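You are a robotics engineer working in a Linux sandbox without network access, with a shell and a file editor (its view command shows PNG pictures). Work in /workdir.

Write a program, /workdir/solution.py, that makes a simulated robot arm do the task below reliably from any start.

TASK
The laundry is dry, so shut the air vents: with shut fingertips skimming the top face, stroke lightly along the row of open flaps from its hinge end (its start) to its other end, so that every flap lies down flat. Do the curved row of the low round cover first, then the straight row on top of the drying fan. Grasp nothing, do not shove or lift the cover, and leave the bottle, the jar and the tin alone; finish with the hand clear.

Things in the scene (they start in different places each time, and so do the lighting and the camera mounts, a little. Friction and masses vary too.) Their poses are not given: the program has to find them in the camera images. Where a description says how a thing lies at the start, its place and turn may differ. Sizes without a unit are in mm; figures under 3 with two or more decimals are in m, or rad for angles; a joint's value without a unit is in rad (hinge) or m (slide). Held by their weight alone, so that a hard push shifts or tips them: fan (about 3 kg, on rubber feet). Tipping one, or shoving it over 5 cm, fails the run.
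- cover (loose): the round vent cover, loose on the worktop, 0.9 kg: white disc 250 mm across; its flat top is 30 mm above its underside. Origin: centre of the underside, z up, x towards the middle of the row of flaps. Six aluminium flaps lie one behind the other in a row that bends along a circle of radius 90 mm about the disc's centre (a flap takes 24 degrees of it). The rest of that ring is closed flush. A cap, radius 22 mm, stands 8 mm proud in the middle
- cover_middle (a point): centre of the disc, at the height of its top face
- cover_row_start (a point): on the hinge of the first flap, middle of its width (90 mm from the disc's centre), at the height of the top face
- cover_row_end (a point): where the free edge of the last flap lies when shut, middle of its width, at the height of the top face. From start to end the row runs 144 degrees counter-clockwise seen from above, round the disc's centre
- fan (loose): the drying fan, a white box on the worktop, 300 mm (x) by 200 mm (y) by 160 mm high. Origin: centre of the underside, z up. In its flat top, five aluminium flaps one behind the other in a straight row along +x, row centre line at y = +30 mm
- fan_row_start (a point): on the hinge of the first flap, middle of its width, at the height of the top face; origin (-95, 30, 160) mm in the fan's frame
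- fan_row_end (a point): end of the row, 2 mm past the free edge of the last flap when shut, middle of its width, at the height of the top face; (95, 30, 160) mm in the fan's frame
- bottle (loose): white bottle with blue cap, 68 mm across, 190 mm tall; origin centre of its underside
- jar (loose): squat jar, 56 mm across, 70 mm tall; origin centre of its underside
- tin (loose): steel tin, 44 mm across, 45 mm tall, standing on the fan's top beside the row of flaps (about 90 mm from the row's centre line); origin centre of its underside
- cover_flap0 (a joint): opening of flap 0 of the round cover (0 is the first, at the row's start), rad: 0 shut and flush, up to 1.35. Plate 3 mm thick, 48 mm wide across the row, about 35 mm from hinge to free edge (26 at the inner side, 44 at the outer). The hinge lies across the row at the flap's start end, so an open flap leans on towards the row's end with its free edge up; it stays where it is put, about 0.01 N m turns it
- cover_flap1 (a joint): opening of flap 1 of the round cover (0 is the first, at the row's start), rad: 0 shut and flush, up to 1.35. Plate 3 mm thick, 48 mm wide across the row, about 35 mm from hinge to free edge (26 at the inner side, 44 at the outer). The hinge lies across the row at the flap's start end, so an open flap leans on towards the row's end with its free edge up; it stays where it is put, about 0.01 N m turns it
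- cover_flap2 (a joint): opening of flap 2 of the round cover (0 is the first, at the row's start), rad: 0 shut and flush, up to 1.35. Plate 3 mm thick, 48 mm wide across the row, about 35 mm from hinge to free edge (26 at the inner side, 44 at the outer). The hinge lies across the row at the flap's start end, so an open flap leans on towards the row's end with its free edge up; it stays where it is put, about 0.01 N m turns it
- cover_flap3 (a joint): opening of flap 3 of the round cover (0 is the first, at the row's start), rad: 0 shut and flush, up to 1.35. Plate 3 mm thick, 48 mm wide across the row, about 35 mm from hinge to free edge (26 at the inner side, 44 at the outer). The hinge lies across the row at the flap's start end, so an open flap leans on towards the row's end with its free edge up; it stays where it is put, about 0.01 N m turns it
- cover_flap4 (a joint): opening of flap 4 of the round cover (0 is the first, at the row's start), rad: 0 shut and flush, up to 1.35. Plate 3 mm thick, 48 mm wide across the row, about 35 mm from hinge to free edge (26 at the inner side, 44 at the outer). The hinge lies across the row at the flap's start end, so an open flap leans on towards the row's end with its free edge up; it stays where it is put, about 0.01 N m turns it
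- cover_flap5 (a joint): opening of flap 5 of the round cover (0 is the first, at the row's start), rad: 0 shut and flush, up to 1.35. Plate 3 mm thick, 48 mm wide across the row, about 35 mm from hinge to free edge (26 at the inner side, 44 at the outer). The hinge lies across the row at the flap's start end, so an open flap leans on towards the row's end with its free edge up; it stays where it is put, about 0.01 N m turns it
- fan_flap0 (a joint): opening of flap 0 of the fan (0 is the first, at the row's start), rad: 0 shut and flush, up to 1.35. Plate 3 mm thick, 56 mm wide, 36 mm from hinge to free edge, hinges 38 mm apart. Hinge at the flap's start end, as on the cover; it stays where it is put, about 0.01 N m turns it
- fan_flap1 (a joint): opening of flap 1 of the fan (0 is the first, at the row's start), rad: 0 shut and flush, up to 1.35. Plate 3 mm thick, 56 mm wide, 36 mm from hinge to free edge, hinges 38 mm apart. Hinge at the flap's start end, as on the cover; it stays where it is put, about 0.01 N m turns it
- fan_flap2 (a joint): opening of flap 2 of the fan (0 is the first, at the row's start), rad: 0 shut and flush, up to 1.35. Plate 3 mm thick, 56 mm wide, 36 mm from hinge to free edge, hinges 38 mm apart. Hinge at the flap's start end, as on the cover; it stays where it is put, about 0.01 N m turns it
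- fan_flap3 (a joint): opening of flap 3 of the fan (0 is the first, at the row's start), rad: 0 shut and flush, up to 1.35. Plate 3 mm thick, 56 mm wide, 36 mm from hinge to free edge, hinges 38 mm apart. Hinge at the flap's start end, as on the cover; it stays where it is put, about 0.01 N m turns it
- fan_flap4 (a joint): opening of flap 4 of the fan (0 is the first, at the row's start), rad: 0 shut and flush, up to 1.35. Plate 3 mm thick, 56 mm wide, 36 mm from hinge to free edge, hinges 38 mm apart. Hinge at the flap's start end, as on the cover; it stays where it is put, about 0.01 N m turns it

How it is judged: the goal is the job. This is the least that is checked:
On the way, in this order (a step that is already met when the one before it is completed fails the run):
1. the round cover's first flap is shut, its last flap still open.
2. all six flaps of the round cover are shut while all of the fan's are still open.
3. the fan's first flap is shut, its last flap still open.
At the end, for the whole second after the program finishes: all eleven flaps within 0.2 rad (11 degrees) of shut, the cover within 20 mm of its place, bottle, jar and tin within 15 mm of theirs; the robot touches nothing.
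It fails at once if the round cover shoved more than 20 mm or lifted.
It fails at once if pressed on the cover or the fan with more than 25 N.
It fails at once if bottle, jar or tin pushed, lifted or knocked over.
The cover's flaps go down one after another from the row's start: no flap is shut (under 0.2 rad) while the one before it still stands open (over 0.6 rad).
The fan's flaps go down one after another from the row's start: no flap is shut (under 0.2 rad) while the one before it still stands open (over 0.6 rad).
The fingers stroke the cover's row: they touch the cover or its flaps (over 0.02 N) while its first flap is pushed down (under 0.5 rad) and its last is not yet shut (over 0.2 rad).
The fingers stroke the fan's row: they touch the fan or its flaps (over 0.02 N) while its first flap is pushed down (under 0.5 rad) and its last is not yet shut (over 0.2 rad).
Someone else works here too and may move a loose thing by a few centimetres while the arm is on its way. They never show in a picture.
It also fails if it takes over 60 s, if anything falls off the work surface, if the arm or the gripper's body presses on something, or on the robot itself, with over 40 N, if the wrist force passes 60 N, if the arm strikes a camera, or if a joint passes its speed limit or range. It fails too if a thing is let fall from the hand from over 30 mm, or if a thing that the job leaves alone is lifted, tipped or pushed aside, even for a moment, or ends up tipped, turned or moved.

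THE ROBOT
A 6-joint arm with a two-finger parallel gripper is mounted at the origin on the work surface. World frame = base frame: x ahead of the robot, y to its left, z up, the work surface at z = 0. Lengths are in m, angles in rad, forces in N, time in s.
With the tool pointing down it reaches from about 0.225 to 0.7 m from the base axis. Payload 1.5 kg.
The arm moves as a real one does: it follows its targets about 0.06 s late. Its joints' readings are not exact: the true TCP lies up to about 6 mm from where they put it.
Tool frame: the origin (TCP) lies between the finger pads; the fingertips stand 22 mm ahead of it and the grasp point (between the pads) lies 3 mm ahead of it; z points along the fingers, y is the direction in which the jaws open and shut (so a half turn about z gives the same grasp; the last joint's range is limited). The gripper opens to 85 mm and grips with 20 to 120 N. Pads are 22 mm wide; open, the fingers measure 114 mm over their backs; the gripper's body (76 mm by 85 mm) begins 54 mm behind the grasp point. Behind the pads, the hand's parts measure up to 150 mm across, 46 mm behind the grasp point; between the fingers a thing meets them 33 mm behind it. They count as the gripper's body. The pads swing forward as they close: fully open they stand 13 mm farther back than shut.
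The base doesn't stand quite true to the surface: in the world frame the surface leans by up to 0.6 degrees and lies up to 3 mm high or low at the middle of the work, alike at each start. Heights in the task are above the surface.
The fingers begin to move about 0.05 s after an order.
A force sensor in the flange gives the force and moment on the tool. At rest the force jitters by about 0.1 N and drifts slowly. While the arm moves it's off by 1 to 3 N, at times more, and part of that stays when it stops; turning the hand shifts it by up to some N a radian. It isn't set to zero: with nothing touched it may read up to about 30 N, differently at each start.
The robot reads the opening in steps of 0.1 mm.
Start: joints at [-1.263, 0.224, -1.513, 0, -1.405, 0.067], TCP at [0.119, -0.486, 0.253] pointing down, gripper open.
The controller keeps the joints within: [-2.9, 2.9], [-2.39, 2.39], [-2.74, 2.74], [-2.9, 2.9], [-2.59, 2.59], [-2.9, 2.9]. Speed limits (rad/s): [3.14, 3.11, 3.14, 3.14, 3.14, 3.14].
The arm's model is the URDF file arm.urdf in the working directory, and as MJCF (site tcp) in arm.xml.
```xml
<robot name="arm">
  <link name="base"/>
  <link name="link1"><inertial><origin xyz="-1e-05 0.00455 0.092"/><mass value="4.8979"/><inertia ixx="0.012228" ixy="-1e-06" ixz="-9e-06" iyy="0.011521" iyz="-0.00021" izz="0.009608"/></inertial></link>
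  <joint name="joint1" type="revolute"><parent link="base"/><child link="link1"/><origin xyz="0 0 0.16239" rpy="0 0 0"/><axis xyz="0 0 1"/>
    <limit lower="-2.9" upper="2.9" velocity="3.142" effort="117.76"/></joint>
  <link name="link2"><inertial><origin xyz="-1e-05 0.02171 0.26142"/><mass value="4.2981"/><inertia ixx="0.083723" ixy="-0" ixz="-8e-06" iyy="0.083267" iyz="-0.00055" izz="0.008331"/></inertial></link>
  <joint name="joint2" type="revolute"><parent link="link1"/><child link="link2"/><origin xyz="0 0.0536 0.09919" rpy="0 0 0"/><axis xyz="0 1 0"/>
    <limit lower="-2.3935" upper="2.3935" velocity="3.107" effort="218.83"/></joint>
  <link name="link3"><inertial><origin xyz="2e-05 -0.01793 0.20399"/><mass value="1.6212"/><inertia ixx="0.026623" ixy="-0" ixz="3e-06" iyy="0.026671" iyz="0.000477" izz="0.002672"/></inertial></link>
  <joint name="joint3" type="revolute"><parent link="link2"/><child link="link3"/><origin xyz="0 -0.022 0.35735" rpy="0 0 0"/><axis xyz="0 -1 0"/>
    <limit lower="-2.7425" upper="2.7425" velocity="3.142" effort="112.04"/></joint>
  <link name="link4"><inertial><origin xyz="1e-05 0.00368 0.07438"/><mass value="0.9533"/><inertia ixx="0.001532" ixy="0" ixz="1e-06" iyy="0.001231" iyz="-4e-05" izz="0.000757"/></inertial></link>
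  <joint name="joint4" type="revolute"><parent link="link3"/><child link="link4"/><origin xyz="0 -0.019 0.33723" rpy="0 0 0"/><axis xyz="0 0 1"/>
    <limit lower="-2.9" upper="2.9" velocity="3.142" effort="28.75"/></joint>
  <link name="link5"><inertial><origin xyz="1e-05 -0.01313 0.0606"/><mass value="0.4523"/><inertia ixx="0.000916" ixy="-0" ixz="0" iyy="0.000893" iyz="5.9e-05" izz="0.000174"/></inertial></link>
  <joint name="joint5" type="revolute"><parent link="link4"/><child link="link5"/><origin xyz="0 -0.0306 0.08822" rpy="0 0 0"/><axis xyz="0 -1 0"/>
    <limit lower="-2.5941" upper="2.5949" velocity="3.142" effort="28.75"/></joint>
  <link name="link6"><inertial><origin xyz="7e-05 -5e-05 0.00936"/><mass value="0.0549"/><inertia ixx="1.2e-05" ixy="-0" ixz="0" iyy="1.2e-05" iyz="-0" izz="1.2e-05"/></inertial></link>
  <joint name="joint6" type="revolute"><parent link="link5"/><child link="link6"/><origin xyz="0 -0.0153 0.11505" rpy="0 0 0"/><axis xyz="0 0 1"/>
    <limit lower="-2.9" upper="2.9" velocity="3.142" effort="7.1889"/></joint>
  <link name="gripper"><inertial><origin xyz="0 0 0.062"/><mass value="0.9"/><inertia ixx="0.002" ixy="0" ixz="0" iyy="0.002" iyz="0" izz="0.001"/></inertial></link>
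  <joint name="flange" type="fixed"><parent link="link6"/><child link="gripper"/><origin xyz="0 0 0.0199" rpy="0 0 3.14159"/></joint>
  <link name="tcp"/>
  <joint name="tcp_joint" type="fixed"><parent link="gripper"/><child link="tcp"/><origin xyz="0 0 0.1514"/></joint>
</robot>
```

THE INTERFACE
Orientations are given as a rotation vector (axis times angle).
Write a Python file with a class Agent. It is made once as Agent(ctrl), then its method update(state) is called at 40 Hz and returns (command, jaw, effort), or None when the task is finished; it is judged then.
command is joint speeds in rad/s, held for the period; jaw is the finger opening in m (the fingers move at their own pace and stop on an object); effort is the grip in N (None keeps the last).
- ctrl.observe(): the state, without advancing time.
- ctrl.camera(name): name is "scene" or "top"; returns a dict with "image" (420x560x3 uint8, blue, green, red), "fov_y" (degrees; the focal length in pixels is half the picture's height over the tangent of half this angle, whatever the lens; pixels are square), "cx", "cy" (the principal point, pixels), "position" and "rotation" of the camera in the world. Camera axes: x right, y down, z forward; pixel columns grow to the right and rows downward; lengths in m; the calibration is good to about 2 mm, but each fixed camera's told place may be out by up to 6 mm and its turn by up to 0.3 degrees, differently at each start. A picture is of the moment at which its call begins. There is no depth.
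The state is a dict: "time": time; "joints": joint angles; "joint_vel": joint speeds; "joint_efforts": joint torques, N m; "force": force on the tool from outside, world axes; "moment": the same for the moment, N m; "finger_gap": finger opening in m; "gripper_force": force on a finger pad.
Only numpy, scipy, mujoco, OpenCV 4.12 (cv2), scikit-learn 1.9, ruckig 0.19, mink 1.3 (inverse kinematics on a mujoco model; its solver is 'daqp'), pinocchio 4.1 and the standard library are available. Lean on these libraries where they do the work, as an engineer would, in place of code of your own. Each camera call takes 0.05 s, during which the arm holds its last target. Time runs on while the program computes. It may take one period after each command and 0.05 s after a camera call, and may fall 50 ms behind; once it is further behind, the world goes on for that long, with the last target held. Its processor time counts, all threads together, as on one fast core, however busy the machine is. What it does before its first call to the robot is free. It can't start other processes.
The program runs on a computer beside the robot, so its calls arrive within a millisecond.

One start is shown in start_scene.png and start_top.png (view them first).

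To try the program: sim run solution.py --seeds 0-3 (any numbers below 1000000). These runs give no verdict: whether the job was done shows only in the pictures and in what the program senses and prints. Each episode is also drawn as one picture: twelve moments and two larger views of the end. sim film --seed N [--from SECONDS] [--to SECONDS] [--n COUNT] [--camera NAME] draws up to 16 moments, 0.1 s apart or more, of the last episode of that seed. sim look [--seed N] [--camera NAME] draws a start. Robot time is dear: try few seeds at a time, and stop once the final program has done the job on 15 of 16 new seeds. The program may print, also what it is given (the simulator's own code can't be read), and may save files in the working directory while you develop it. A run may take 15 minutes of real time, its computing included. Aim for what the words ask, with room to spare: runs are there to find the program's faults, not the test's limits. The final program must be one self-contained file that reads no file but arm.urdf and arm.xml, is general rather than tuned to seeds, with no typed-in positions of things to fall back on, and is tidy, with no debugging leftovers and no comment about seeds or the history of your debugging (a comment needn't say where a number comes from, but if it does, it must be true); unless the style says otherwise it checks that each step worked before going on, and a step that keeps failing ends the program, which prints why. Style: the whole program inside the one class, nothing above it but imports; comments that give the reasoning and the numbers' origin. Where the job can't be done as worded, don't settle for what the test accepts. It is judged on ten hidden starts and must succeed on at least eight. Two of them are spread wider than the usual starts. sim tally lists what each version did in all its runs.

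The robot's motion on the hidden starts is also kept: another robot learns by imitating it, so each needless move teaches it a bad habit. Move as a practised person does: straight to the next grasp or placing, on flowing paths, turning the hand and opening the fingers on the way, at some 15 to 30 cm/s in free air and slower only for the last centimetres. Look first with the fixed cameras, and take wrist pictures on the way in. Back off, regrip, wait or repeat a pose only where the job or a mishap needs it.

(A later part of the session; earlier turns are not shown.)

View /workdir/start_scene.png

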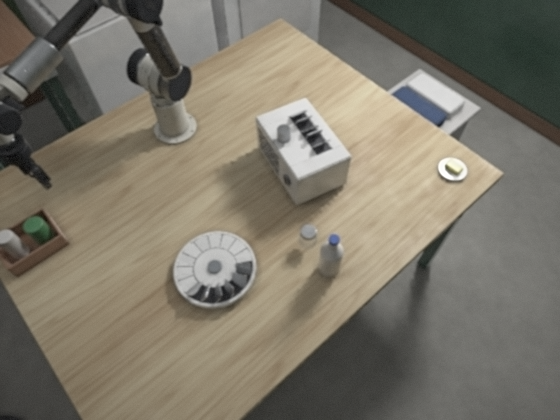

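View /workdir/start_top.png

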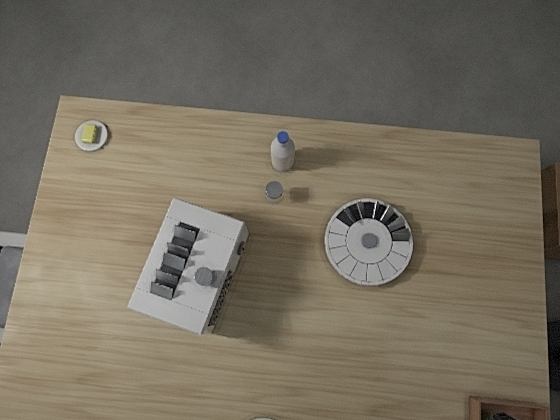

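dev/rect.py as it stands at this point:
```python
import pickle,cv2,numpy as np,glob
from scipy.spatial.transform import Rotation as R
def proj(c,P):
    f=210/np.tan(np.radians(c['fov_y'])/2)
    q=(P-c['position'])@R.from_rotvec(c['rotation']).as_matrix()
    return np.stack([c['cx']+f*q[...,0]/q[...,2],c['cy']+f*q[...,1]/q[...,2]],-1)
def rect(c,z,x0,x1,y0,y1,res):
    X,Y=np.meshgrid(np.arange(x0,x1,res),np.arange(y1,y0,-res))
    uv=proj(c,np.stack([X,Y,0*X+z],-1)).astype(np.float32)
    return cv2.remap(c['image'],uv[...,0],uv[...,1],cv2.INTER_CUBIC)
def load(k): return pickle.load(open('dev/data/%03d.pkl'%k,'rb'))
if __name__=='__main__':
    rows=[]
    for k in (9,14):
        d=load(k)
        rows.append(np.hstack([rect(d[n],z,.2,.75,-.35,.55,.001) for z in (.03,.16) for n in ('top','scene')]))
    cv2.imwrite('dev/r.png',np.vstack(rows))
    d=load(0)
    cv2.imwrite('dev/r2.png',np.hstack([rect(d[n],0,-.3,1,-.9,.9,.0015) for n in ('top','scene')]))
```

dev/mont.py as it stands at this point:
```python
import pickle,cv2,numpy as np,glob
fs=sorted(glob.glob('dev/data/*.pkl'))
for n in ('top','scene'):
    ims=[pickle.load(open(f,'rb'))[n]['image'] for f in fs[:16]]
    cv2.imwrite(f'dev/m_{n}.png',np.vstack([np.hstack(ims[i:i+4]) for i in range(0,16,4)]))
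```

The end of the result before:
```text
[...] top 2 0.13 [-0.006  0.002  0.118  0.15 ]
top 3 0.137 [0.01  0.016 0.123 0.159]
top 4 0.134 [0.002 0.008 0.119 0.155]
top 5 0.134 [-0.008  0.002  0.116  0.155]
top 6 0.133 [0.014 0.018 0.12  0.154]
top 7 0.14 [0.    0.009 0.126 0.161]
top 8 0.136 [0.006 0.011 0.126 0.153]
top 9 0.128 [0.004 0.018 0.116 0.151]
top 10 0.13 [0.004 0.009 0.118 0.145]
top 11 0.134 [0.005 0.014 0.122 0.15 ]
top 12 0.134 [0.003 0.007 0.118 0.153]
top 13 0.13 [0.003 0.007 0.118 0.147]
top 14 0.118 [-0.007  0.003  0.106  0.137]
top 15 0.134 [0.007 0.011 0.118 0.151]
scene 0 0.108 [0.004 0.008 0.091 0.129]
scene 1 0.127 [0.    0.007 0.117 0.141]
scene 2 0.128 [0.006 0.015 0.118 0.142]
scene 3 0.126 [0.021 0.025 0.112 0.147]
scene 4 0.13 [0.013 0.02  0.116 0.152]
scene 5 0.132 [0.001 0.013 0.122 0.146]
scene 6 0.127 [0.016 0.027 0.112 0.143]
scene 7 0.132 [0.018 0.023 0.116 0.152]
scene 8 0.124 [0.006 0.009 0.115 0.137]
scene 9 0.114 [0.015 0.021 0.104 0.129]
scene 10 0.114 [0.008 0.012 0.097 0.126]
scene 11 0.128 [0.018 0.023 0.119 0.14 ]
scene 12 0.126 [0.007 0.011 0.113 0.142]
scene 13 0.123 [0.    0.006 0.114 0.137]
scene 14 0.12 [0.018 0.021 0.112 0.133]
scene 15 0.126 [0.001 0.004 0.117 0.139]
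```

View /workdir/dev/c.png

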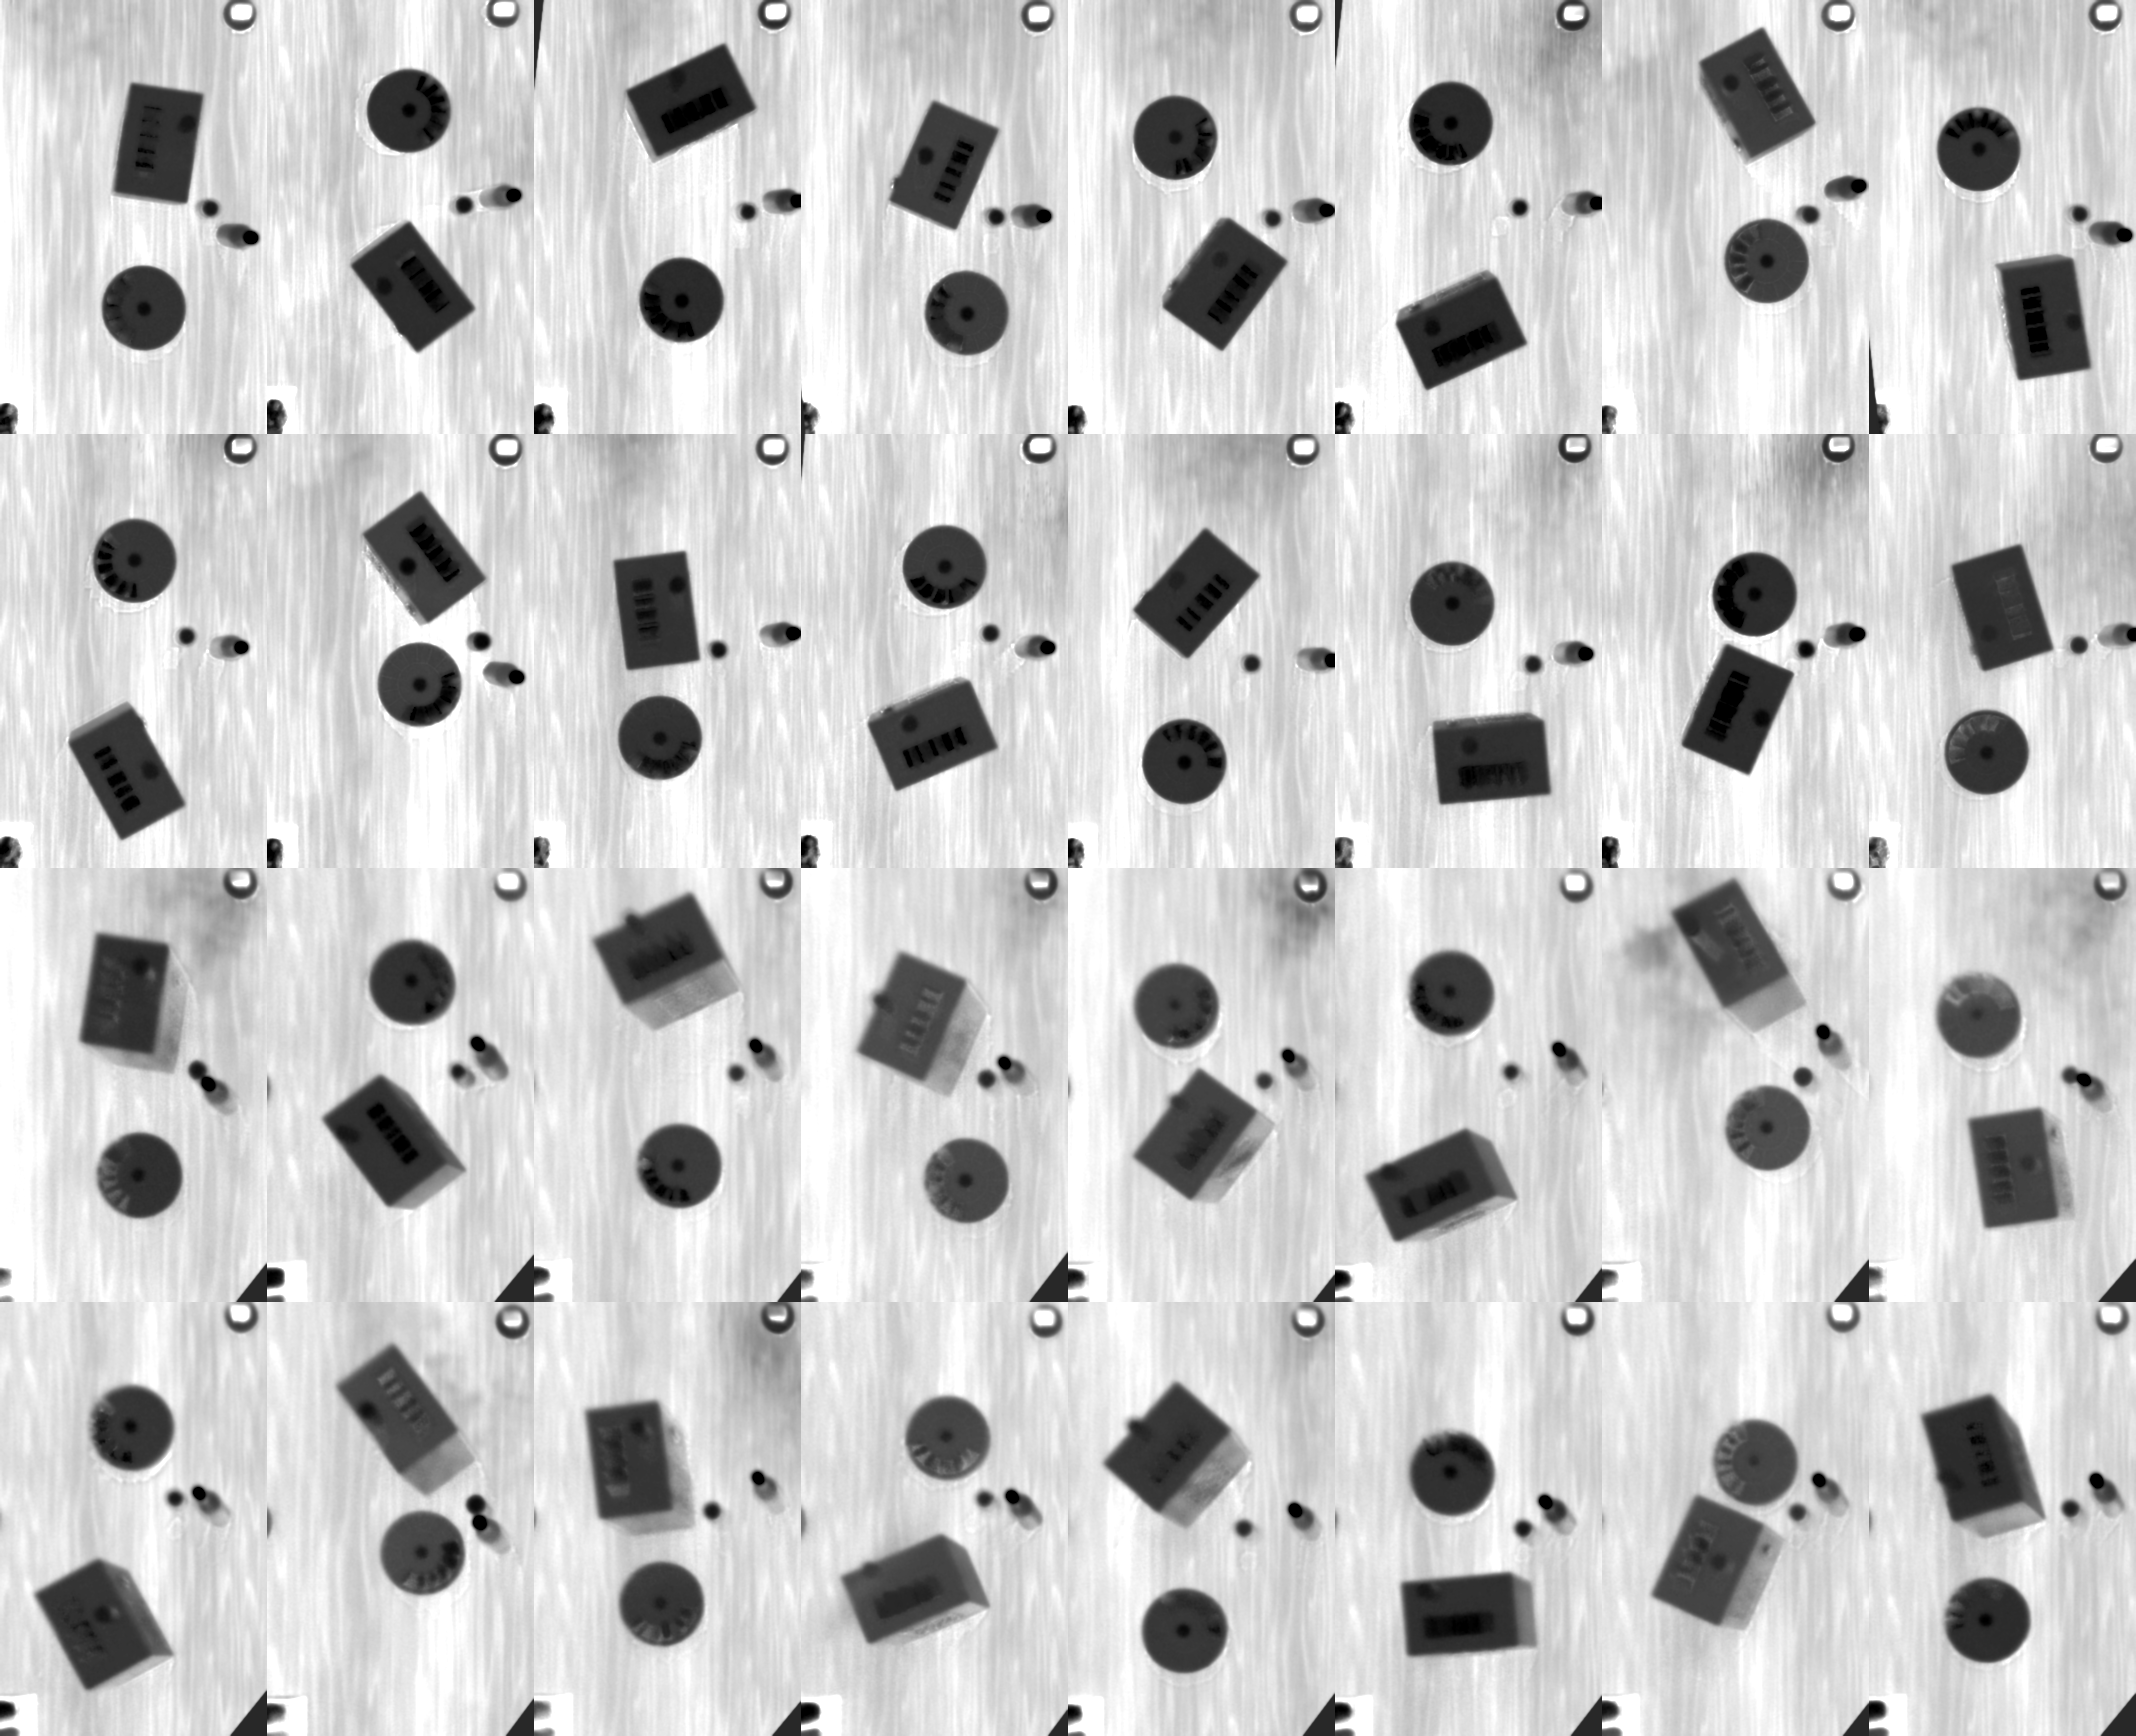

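```bash
cd /workdir; cat > solution.py <<'E'
import cv2
import mink
import mujoco
import numpy as np
import ruckig
from scipy.spatial.transform import Rotation


class Agent:
    DT = 0.025
    TIP = 0.022
    CAMERAS = ("top", "scene")
    TOP = {"cover": 0.030, "fan": 0.160}
    DISC, RING, PITCH = 0.125, 0.090, np.radians(24)
    FAN_HALF, ROW_Y, ROW_HALF = np.array([0.150, 0.100]), 0.030, 0.095
    TALLEST = {"cover": 0.075, "fan": 0.205, "bottle": 0.190}
    ABOVE = 0.020
    LEAD_IN, RUN_OUT = 0.028, 0.020
    SKIM = 0.003
    CREEP = 0.012
    UNSURE = 0.011

    class Stop(Exception):
        """A step has failed for good; the text says why."""

    def __init__(self, ctrl):
        self.ctrl = ctrl
        self.model = mujoco.MjModel.from_xml_path("arm.xml")
        self.target = mink.Configuration(self.model)
        self.actual = mink.Configuration(self.model)
        self.task = mink.FrameTask("tcp", "site", position_cost=1.0, orientation_cost=0.1, lm_damping=1e-3)
        self.limits = [mink.ConfigurationLimit(self.model, min_distance_from_limits=0.03),
                       mink.VelocityLimit(self.model, {f"joint{i}": 2.4 for i in range(1, 7)})]
        self.state = ctrl.observe()
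        self.target.update(self.state["joints"])
        self.pose = self.tips(self.state["joints"])
        self.plan = np.zeros((0, 4))
        self.where = {}
        self.steps = self.job()

    def update(self, state):
        self.state = state
        try:
            return next(self.steps), 0.0, 20.0
        except StopIteration:
            print("done: both rows are shut")
        except self.Stop as why:
            print("stopped:", why)
        return None

    # ------------------------------------------------------------------ the job

    def job(self):
        self.survey(self.look())
        for thing in ("cover", "fan"):
            yield from self.travel(thing)
            yield from self.touch(thing)
            yield from self.stroke(thing)
        self.add(self.profile([0, 0, 0.08, 0], 0.2), len(self.plan))
        yield from self.play()
        self.look()

    def row(self, thing, along):
        """Fingertip poses on the top face, `along` metres from the row's first hinge."""
        x, y, yaw = self.where[thing]
        along = np.atleast_1d(along)
        if thing == "cover":
            angle = yaw - 3 * self.PITCH + along / self.RING
            xy = (x, y) + self.RING * np.c_[np.cos(angle), np.sin(angle)]
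            heading = angle + np.pi / 2
        else:
            xy = self.place(np.c_[along - self.ROW_HALF, along * 0 + self.ROW_Y], self.where[thing])
            heading = along * 0 + yaw
        return np.c_[xy, along * 0 + self.TOP[thing], heading]

    def row_length(self, thing):
        return 6 * self.PITCH * self.RING if thing == "cover" else 2 * self.ROW_HALF

    def course(self, thing, along):
        """As row(), with the half turn of the hand that suits the last joint's range best."""
        whole = self.row(thing, np.linspace(-self.LEAD_IN, self.row_length(thing) + self.RUN_OUT, 12))
        wanted = self.row(thing, along)
        goal = self.goal()
        halves = np.pi * (np.round((goal[3] - whole[0, 3]) / np.pi) + np.arange(-2, 3))
        wrist = self.wrist(whole)[None] - halves[:, None]
        excess = np.maximum(np.abs(wrist).max(axis=1) - 2.75, 0)
        wanted[:, 3] += halves[np.argmin(20 * excess + np.abs(whole[0, 3] + halves - goal[3]))]
        wrist = self.wrist(wanted)
        wanted[:, 3] += wrist - np.clip(wrist, -2.8, 2.8)
        return wanted

    @staticmethod
    def wrist(poses):
        """The last joint's angle for these poses with the tool pointing down."""
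        return np.arctan2(poses[:, 1], poses[:, 0]) - poses[:, 3] + np.pi / 2

    def travel(self, thing):
        start = self.goal()
        end = self.course(thing, -self.LEAD_IN)[0]
        end[2] += self.UNSURE
        across = self.profile((end - start) * [1, 1, 0, 1], 0.28)
        line = start[:2] + np.cumsum(across[:, :2], axis=0)
        floor = self.floor(line, start[:2], end[:2])
        height = max(floor.max(), start[2]) + 1e-4
        rise = self.profile([0, 0, height - start[2], 0], 0.25)
        fall = self.profile([0, 0, end[2] - height, 0], 0.2, self.CREEP)
        index = np.arange(len(line))
        wait = max(0, (np.searchsorted(start[2] + np.cumsum(rise[:, 2]), floor) - index)[floor > start[2]].max(initial=0))
        drop = np.searchsorted(-height - np.cumsum(fall[:, 2]), -floor)
        drop = max((index - drop)[floor > end[2]].max(initial=0), len(line) - len(fall), 0)
        now = max(len(self.plan) - 8, 0)
        self.add(rise, now)
        self.add(across, now + wait)
        self.add(fall, now + wait + drop)
        heights = self.pose[2] + np.cumsum(self.plan[:, 2])
        yield from self.play(leave=int(np.argmax(heights[::-1] >= self.TALLEST[thing] + 0.015)))
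        self.look()
        yield from self.play()

    def floor(self, line, start, end):
        """The lowest safe fingertip height at each point of a way from start to end."""
        gone = np.minimum(np.linalg.norm(line - start, axis=1), np.linalg.norm(line - end, axis=1))
        margin = np.minimum(0.04, gone / 2)
        local = np.abs(self.place(line - self.where["fan"][:2], (0, 0, -self.where["fan"][2])))
        fan = np.linalg.norm(np.maximum(local - self.FAN_HALF, 0), axis=1)
        bottle = np.linalg.norm(line - self.where["bottle"][:2], axis=1) - 0.034
        floor = np.full(len(line), self.TALLEST["cover"])
        for name, gap in (("fan", fan), ("bottle", bottle)):
            floor = np.maximum(floor, np.where(gap < 0.03 + margin, self.TALLEST[name], 0))
            floor = np.maximum(floor, np.where(gap < 0.075 + margin, self.TALLEST[name] - 0.045, 0))
        return np.where(gone < 0.008, 0, floor + self.ABOVE)

    def touch(self, thing):
        forces = []
        while self.pose[2] > self.TOP[thing] - self.UNSURE - 0.004:
            forces.append(self.state["force"][2])
            if len(forces) > 4 and forces[-1] - np.median(forces[-9:-2]) > 1.5:
                self.level = self.tips(self.state["joints"])[2]
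                self.add(np.array([[0, 0, self.level - self.pose[2], 0]]))
                self.add(self.profile([0, 0, self.SKIM, 0], 0.05))
                return
            self.add(np.array([[0, 0, -self.CREEP * self.DT, 0]]))
            yield from self.play()
        raise self.Stop(f"felt no top face of the {thing}")

    def stroke(self, thing):
        yield from self.play(leave=len(self.plan) - 2)
        run = self.profile([self.LEAD_IN + self.row_length(thing) + self.RUN_OUT, 0, 0, 0], 0.08)[:, 0]
        poses = self.course(thing, np.r_[0, np.cumsum(run)] - self.LEAD_IN)
        self.add(np.diff(poses, axis=0))
        yield from self.play(leave=8)

    # ------------------------------------------------------------------ motion

    def profile(self, move, speed, end_speed=0.0):
        """A straight jerk-limited move as one step of (x, y, z, heading) per period."""
        move = np.asarray(move, float)
        length = max(np.linalg.norm(move[:3]), abs(move[3]) * speed / 1.6, 1e-6)
        ask, path = ruckig.InputParameter(1), ruckig.Trajectory(1)
        ask.current_position, ask.target_position, ask.target_velocity = [0.0], [length], [end_speed]
        ask.max_velocity, ask.max_acceleration, ask.max_jerk = [speed], [0.7], [4.0]
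        ruckig.Ruckig(1).calculate(ask, path)
        times = np.linspace(0, path.duration, int(path.duration / self.DT) + 2)
        return np.outer(np.diff([path.at_time(t)[0][0] for t in times]) / length, move)

    def add(self, steps, start=0):
        """Lay steps over the plan; moves that overlap in time blend into one curve."""
        self.plan = np.pad(self.plan, ((0, max(start + len(steps) - len(self.plan), 0)), (0, 0)))
        self.plan[start:start + len(steps)] += steps

    def goal(self):
        return self.pose + self.plan.sum(axis=0)

    def play(self, leave=0):
        while len(self.plan) > leave:
            self.pose, self.plan = self.pose + self.plan[0], self.plan[1:]
            c, s = np.cos(self.pose[3]), np.sin(self.pose[3])
            turn = mink.SO3.from_matrix(np.array([[-s, c, 0], [c, s, 0], [0, 0, -1.0]]))
            self.task.set_target(mink.SE3.from_rotation_and_translation(turn, self.pose[:3] + (0, 0, self.TIP)))
            speeds = mink.solve_ik(self.target, [self.task], self.DT, "daqp", damping=1e-6, limits=self.limits)
            self.target.integrate_inplace(speeds, self.DT)
            yield speeds

    def tips(self, joints):
        self.actual.update(joints)
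        frame = self.actual.get_transform_frame_to_world("tcp", "site").as_matrix()
        return np.r_[frame[:3, 3] + self.TIP * frame[:3, 2], np.arctan2(frame[1, 1], frame[0, 1])]

    # ------------------------------------------------------------------ vision

    def look(self):
        views = []
        for name in self.CAMERAS:
            joints = self.ctrl.observe()["joints"]
            views.append(self.view(self.ctrl.camera(name), joints))
        return views

    def view(self, shot, joints):
        image = shot["image"].astype(np.float32)
        blue, red = image[..., 0], image[..., 2]
        view = dict(shot, turn=Rotation.from_rotvec(shot["rotation"]).as_matrix(),
                    focal=image.shape[0] / 2 / np.tan(np.radians(shot["fov_y"]) / 2),
                    warmth=(red - blue) / (red + blue + 20), light=image[..., 1].copy())
        self.actual.update(joints)
        data = self.actual.data
        tcp, axis = data.site("tcp").xpos, data.site("tcp").xmat.reshape(3, 3)[:, 2]
        limbs = [(data.body(a).xpos, data.body(b).xpos, radius) for a, b, radius in
                 (("link2", "link3", 0.08), ("link3", "link5", 0.075), ("link5", "gripper", 0.06))]
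        limbs += [(tcp - 0.15 * axis, tcp - 0.07 * axis, 0.06), (tcp - 0.02 * axis, tcp + 0.01 * axis, 0.025)]
        side = data.site("tcp").xmat.reshape(3, 3)[:, 1]
        limbs += [(tcp - 0.05 * axis - 0.04 * side, tcp - 0.05 * axis + 0.04 * side, 0.035)]
        free = np.ones(image.shape[:2], np.float32)
        for a, b, radius in limbs:
            for point in np.linspace(a, b, 12):
                depth = (point - view["position"]) @ view["turn"][:, 2]
                centre = np.round(self.project(view, point)).astype(int)
                cv2.circle(free, tuple(centre.tolist()), int(view["focal"] * radius / depth) + 2, 0, -1)
        view["free"] = free
        return view

    @staticmethod
    def project(view, points):
        seen = (points - view["position"]) @ view["turn"]
        return view["focal"] * seen[..., :2] / seen[..., 2:] + (view["cx"], view["cy"])

    def sample(self, view, xy, z, *layers):
        """The picture's layers at a 2-D array of points of the level plane at height z."""
        pixels = self.project(view, np.dstack([xy, np.full(xy.shape[:2], z)])).astype(np.float32)
        return [cv2.remap(view[layer], pixels, None, cv2.INTER_LINEAR) for layer in layers]

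    @staticmethod
    def place(points, pose):
        c, s = np.cos(pose[2]), np.sin(pose[2])
        return points @ np.array([[c, s], [-s, c]]) + pose[:2]

    def outline(self, thing):
        """Points round the top face and their outward normals, in the thing's frame."""
        if thing == "cover":
            angle = np.linspace(0, 2 * np.pi, 60, endpoint=False)
            normals = np.c_[np.cos(angle), np.sin(angle)]
            return self.DISC * normals, normals
        normals = np.repeat([(1, 0), (0, 1), (-1, 0), (0, -1)], 15, axis=0)
        along = np.tile(np.linspace(-0.9, 0.9, 15), 4)[:, None]
        return (normals + along * normals[:, ::-1]) * self.FAN_HALF, normals

    def match(self, views, thing, centre, span, cell, yaws):
        """Best pose of the outline within span of centre, and the share of it that is an edge."""
        points, normals = self.outline(thing)
        pad, half = int(0.19 / cell), np.round(np.asarray(span) / cell).astype(int)
        axes = [centre[i] + cell * np.arange(-half[i] - pad, half[i] + pad + 1) for i in (0, 1)]
        grid = np.dstack(np.meshgrid(*axes, indexing="ij"))
        edges, seen = 0, 0
        for view in views:
            warmth, free = self.sample(view, grid, self.TOP[thing], "warmth", "free")
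            wood = np.clip((cv2.GaussianBlur(warmth, (0, 0), 0.8) - 0.03) / 0.06, 0, 1)
            wood = cv2.GaussianBlur(wood, (0, 0), 1.5)
            edges = edges + np.array(np.gradient(wood)) * free * 4.0
            seen = seen + free
        best = (-np.inf,)
        for yaw in yaws:
            cells = np.round(self.place(points, (0, 0, yaw)) / cell).astype(int) + pad
            score = np.zeros(2 * half + 1, np.float32)
            for (i, j), normal in zip(cells, self.place(normals, (0, 0, yaw)).astype(np.float32)):
                window = edges[:, i:i + score.shape[0], j:j + score.shape[1]]
                score += normal[0] * window[0] + normal[1] * window[1]
            if score.max() > best[0]:
                peak = np.array(np.unravel_index(score.argmax(), score.shape))
                best = (score.max(), np.r_[centre[:2] + cell * (peak - half), yaw], seen[tuple((cells + peak).T)].sum())
        return best[1], best[0] / max(best[2], 1), best[2] / len(points)

    def cover_yaw(self, views, centre):
        angle = np.radians(np.arange(360))
        grid = centre + np.linspace(0.073, 0.107, 12)[:, None, None] * np.c_[np.cos(angle), np.sin(angle)]
        dark, seams = 0, 0
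        for view in views:
            light, free = self.sample(view, grid, self.TOP["cover"], "light", "free")
            light = light / np.percentile(light[free > 0.5], 75)
            dark = dark + (np.clip(1 - light, 0, 0.4) - 0.15) * free
        window = np.cos(angle[:, None] - angle) > np.cos(3 * self.PITCH)
        rough = angle[np.argmax(window @ dark.sum(axis=0))]
        light, free = self.sample(views[0], grid, self.TOP["cover"], "light", "free")
        ring = np.log(light + 10).mean(axis=0)
        seams = (np.roll(ring, 3) + np.roll(ring, -3) - 2 * ring) * free.min(axis=0)
        seams = seams * (np.cos(angle - rough) < np.cos(3.5 * self.PITCH))
        wave = seams @ np.exp(15j * (angle - rough))
        self.dbg = (np.degrees(np.angle(wave) / 15), abs(wave))
        return rough + np.angle(wave) / 15

    def fan_yaw(self, views, pose):
        strip = np.dstack(np.meshgrid(np.linspace(-0.09, 0.09, 40), self.ROW_Y + np.linspace(-0.02, 0.02, 9)))
        light = [sum(self.sample(view, self.place(strip * way, pose), self.TOP["fan"], "light")[0].mean()
                     for view in views) for way in (1, -1)]
        self.dbg = light[0] / light[1]
        return pose[2] + np.pi * (light[1] < light[0])

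    def survey(self, views):
        for thing, yaws in (("cover", [0.0]), ("fan", np.radians(np.arange(0, 180, 6)))):
            pose, _, _ = self.match(views, thing, np.array([0.48, 0.0]), (0.3, 0.55), 0.008, yaws)
            yaws = [0.0] if thing == "cover" else pose[2] + np.radians(np.arange(-5, 6))
            each = [self.match([view], thing, pose, (0.024, 0.024), 0.002, yaws) for view in views]
            pose = np.mean([found[0] for found in each], axis=0)
            pose[2] = self.cover_yaw(views, each[0][0][:2]) if thing == "cover" else self.fan_yaw(views, pose)
            self.where[thing] = pose
            print(thing, pose.round(3), ((each[0][0] - each[1][0]) * [1e3, 1e3, 57]).round(), np.round([e[1] for e in each], 2), np.round(self.dbg, 2))
        grid = np.dstack(np.meshgrid(np.arange(0.15, 0.95, 0.005), np.arange(-0.7, 0.7, 0.005)))
        cap = sum(cv2.blur(self.sample(view, grid, self.TALLEST["bottle"], "warmth")[0], (5, 5)) for view in views)
        self.where["bottle"] = grid[np.unravel_index(cap.argmin(), cap.shape)]
        print("bottle", self.where["bottle"].round(3), cap.min())
E
cat > dev/off.py <<'E'
import sys,time; sys.path[:0]=['dev','.']
from rect import *
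from solution import Agent
class C:
    def __init__(s,d): s.d=d
    def observe(s): return s.d['state']
    def camera(s,n): return s.d[n]
ims=[]
for k in range(len(glob.glob('dev/data/*.pkl'))):
    d=load(k); a=Agent(C(d)); t=time.process_time(); v=a.look(); t1=time.process_time(); a.survey(v); print(k,'t',round(t1-t,3),round(time.process_time()-t1,3))
    im=cv2.resize(d['top']['image'],None,fx=2,fy=2,interpolation=cv2.INTER_CUBIC)
    for th in ('cover','fan'):
        P=a.row(th,np.linspace(0,a.row_length(th),7 if th=='cover' else 6))[:,:3]
        for i,p in enumerate(proj(d['top'],P)): cv2.circle(im,tuple(np.round(p*2+.5).astype(int).tolist()),2,(0,0,255) if i else (0,255,0),-1)
        o=a.place(a.outline(th)[0],a.where[th])
        for p in proj(d['top'],np.c_[o,np.full(len(o),a.TOP[th])]): cv2.circle(im,tuple(np.round(p*2+.5).astype(int).tolist()),1,(255,0,0),-1)
    ims.append(im[280:660,230:980])
ims=ims[-15:]
cv2.imwrite('dev/o.png',np.vstack([np.hstack(ims[i:i+3]) for i in range(0,15,3)]))
E
OMP_NUM_THREADS=1 OPENBLAS_NUM_THREADS=1 python3 dev/off.py
```

View /workdir/dev/o.png

```text
cover [ 0.525 -0.272  3.109] [10.  0.  0.] [0.89 0.59] [-1.89  2.72]
fan [0.545 0.2   1.414] [ 6. -4.  0.] [0.78 0.48] 0.53
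bottle [ 0.78  -0.055] -0.37426186
0 t 0.013 0.088
cover [0.529 0.313 6.294] [-10.  10.   0.] [0.85 0.67] [2.59 2.81]
fan [ 0.52  -0.192  5.358] [-12.  12.   0.] [0.77 0.5 ] 2.31
bottle [0.78  0.055] -0.29561424
1 t 0.013 0.082
cover [ 0.538 -0.245  3.834] [ 8. -6.  0.] [0.87 0.72] [-0.34  3.  ]
fan [0.545 0.318 3.595] [ 2. -4.  0.] [0.76 0.5 ] 1.82
bottle [0.82  0.045] -0.4001922
2 t 0.01 0.079
cover [ 0.596 -0.287  3.347] [ 0. -2.  0.] [0.79 0.64] [-1.24  2.91]
fan [0.507 0.139 4.294] [-2. -2.  0.] [0.58 0.44] 2.15
bottle [0.765 0.005] -0.36289406
3 t 0.008 0.084
cover [0.422 0.237 5.629] [-4.  2.  0.] [0.88 0.64] [-1.49  2.97]
fan [ 0.549 -0.178  4.084] [-6.  0.  0.] [0.71 0.59] 1.67
bottle [0.81 0.02] -0.38589662
4 t 0.007 0.081
cover [0.446 0.279 3.94 ] [0. 6. 0.] [0.86 0.67] [-0.25  3.24]
fan [ 0.465 -0.312  3.578] [-6.  8.  0.] [0.66 0.52] 1.38
bottle [0.815 0.04 ] -0.42080468
5 t 0.016 0.093
cover [ 0.594 -0.13   2.934] [-4. -4.  0.] [0.85 0.61] [0.13 2.91]
fan [0.546 0.333 5.219] [-8. -6.  0.] [0.62 0.53] 2.05
bottle [0.805 0.08 ] -0.30761915
6 t 0.025 0.086
cover [0.428 0.206 1.455] [ 0. -4.  0.] [0.82 0.51] [-0.65  3.35]
fan [ 0.597 -0.271  1.728] [-2. -2.  0.] [0.7  0.58] 0.48
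bottle [ 0.795 -0.045] -0.4068474
7 t 0.03 0.092
cover [0.498 0.272 3.549] [8. 0. 0.] [0.81 0.62] [-0.64  3.13]
fan [ 0.462 -0.327  2.068] [4. 2. 1.] [0.72 0.53] 0.41
bottle [0.76 0.01] -0.3649274
8 t 0.019 0.059
cover [ 0.561 -0.101  5.427] [-10.   2.   0.] [0.85 0.69] [-1.05  3.33]
fan [0.554 0.252 5.341] [-16.   4.   0.] [0.66 0.46] 2.27
bottle [ 0.79  -0.065] -0.36525017
9 t 0.012 0.063
cover [ 0.479 -0.257  4.938] [-6. -6.  0.] [0.87 0.67] [-2.09  2.94]
fan [0.459 0.11  1.693] [-10.  -4.   0.] [0.73 0.5 ] 0.57
bottle [0.815 0.05 ] -0.30774486
10 t 0.013 0.08
cover [0.534 0.247 4.58 ] [-8. 10.  0.] [0.81 0.57] [-1.59  3.42]
fan [ 0.484 -0.227  3.543] [-12.  10.   0.] [0.69 0.45] 1.25
bottle [0.78 0.01] -0.35208488
11 t 0.022 0.101
cover [ 0.448 -0.334  1.005] [0. 4. 0.] [0.89 0.74] [0.56 3.07]
fan [0.471 0.153 3.997] [-6.  6.  0.] [0.78 0.57] 2.12
bottle [ 0.82  -0.025] -0.43553793
12 t 0.028 0.096
cover [0.449 0.139 1.24 ] [2. 6. 0.] [0.88 0.66] [-0.98  3.16]
fan [ 0.547 -0.299  3.229] [2. 6. 0.] [0.66 0.58] 1.63
bottle [ 0.785 -0.01 ] -0.37269548
13 t 0.021 0.094
cover [0.557 0.17  3.094] [-2.  0.  0.] [0.88 0.57] [0.25 2.93]
fan [ 0.492 -0.155  1.152] [-4.  2.  0.] [0.84 0.58] 0.46
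bottle [0.8   0.045] -0.38868865
14 t 0.018 0.06
cover [ 0.453 -0.304  2.226] [-2.  0.  0.] [0.87 0.7 ] [-1.47  2.53]
fan [0.483 0.116 5.009] [-6.  4.  2.] [0.78 0.47] 2.6
bottle [0.825 0.045] -0.39916277
15 t 0.012 0.059
```

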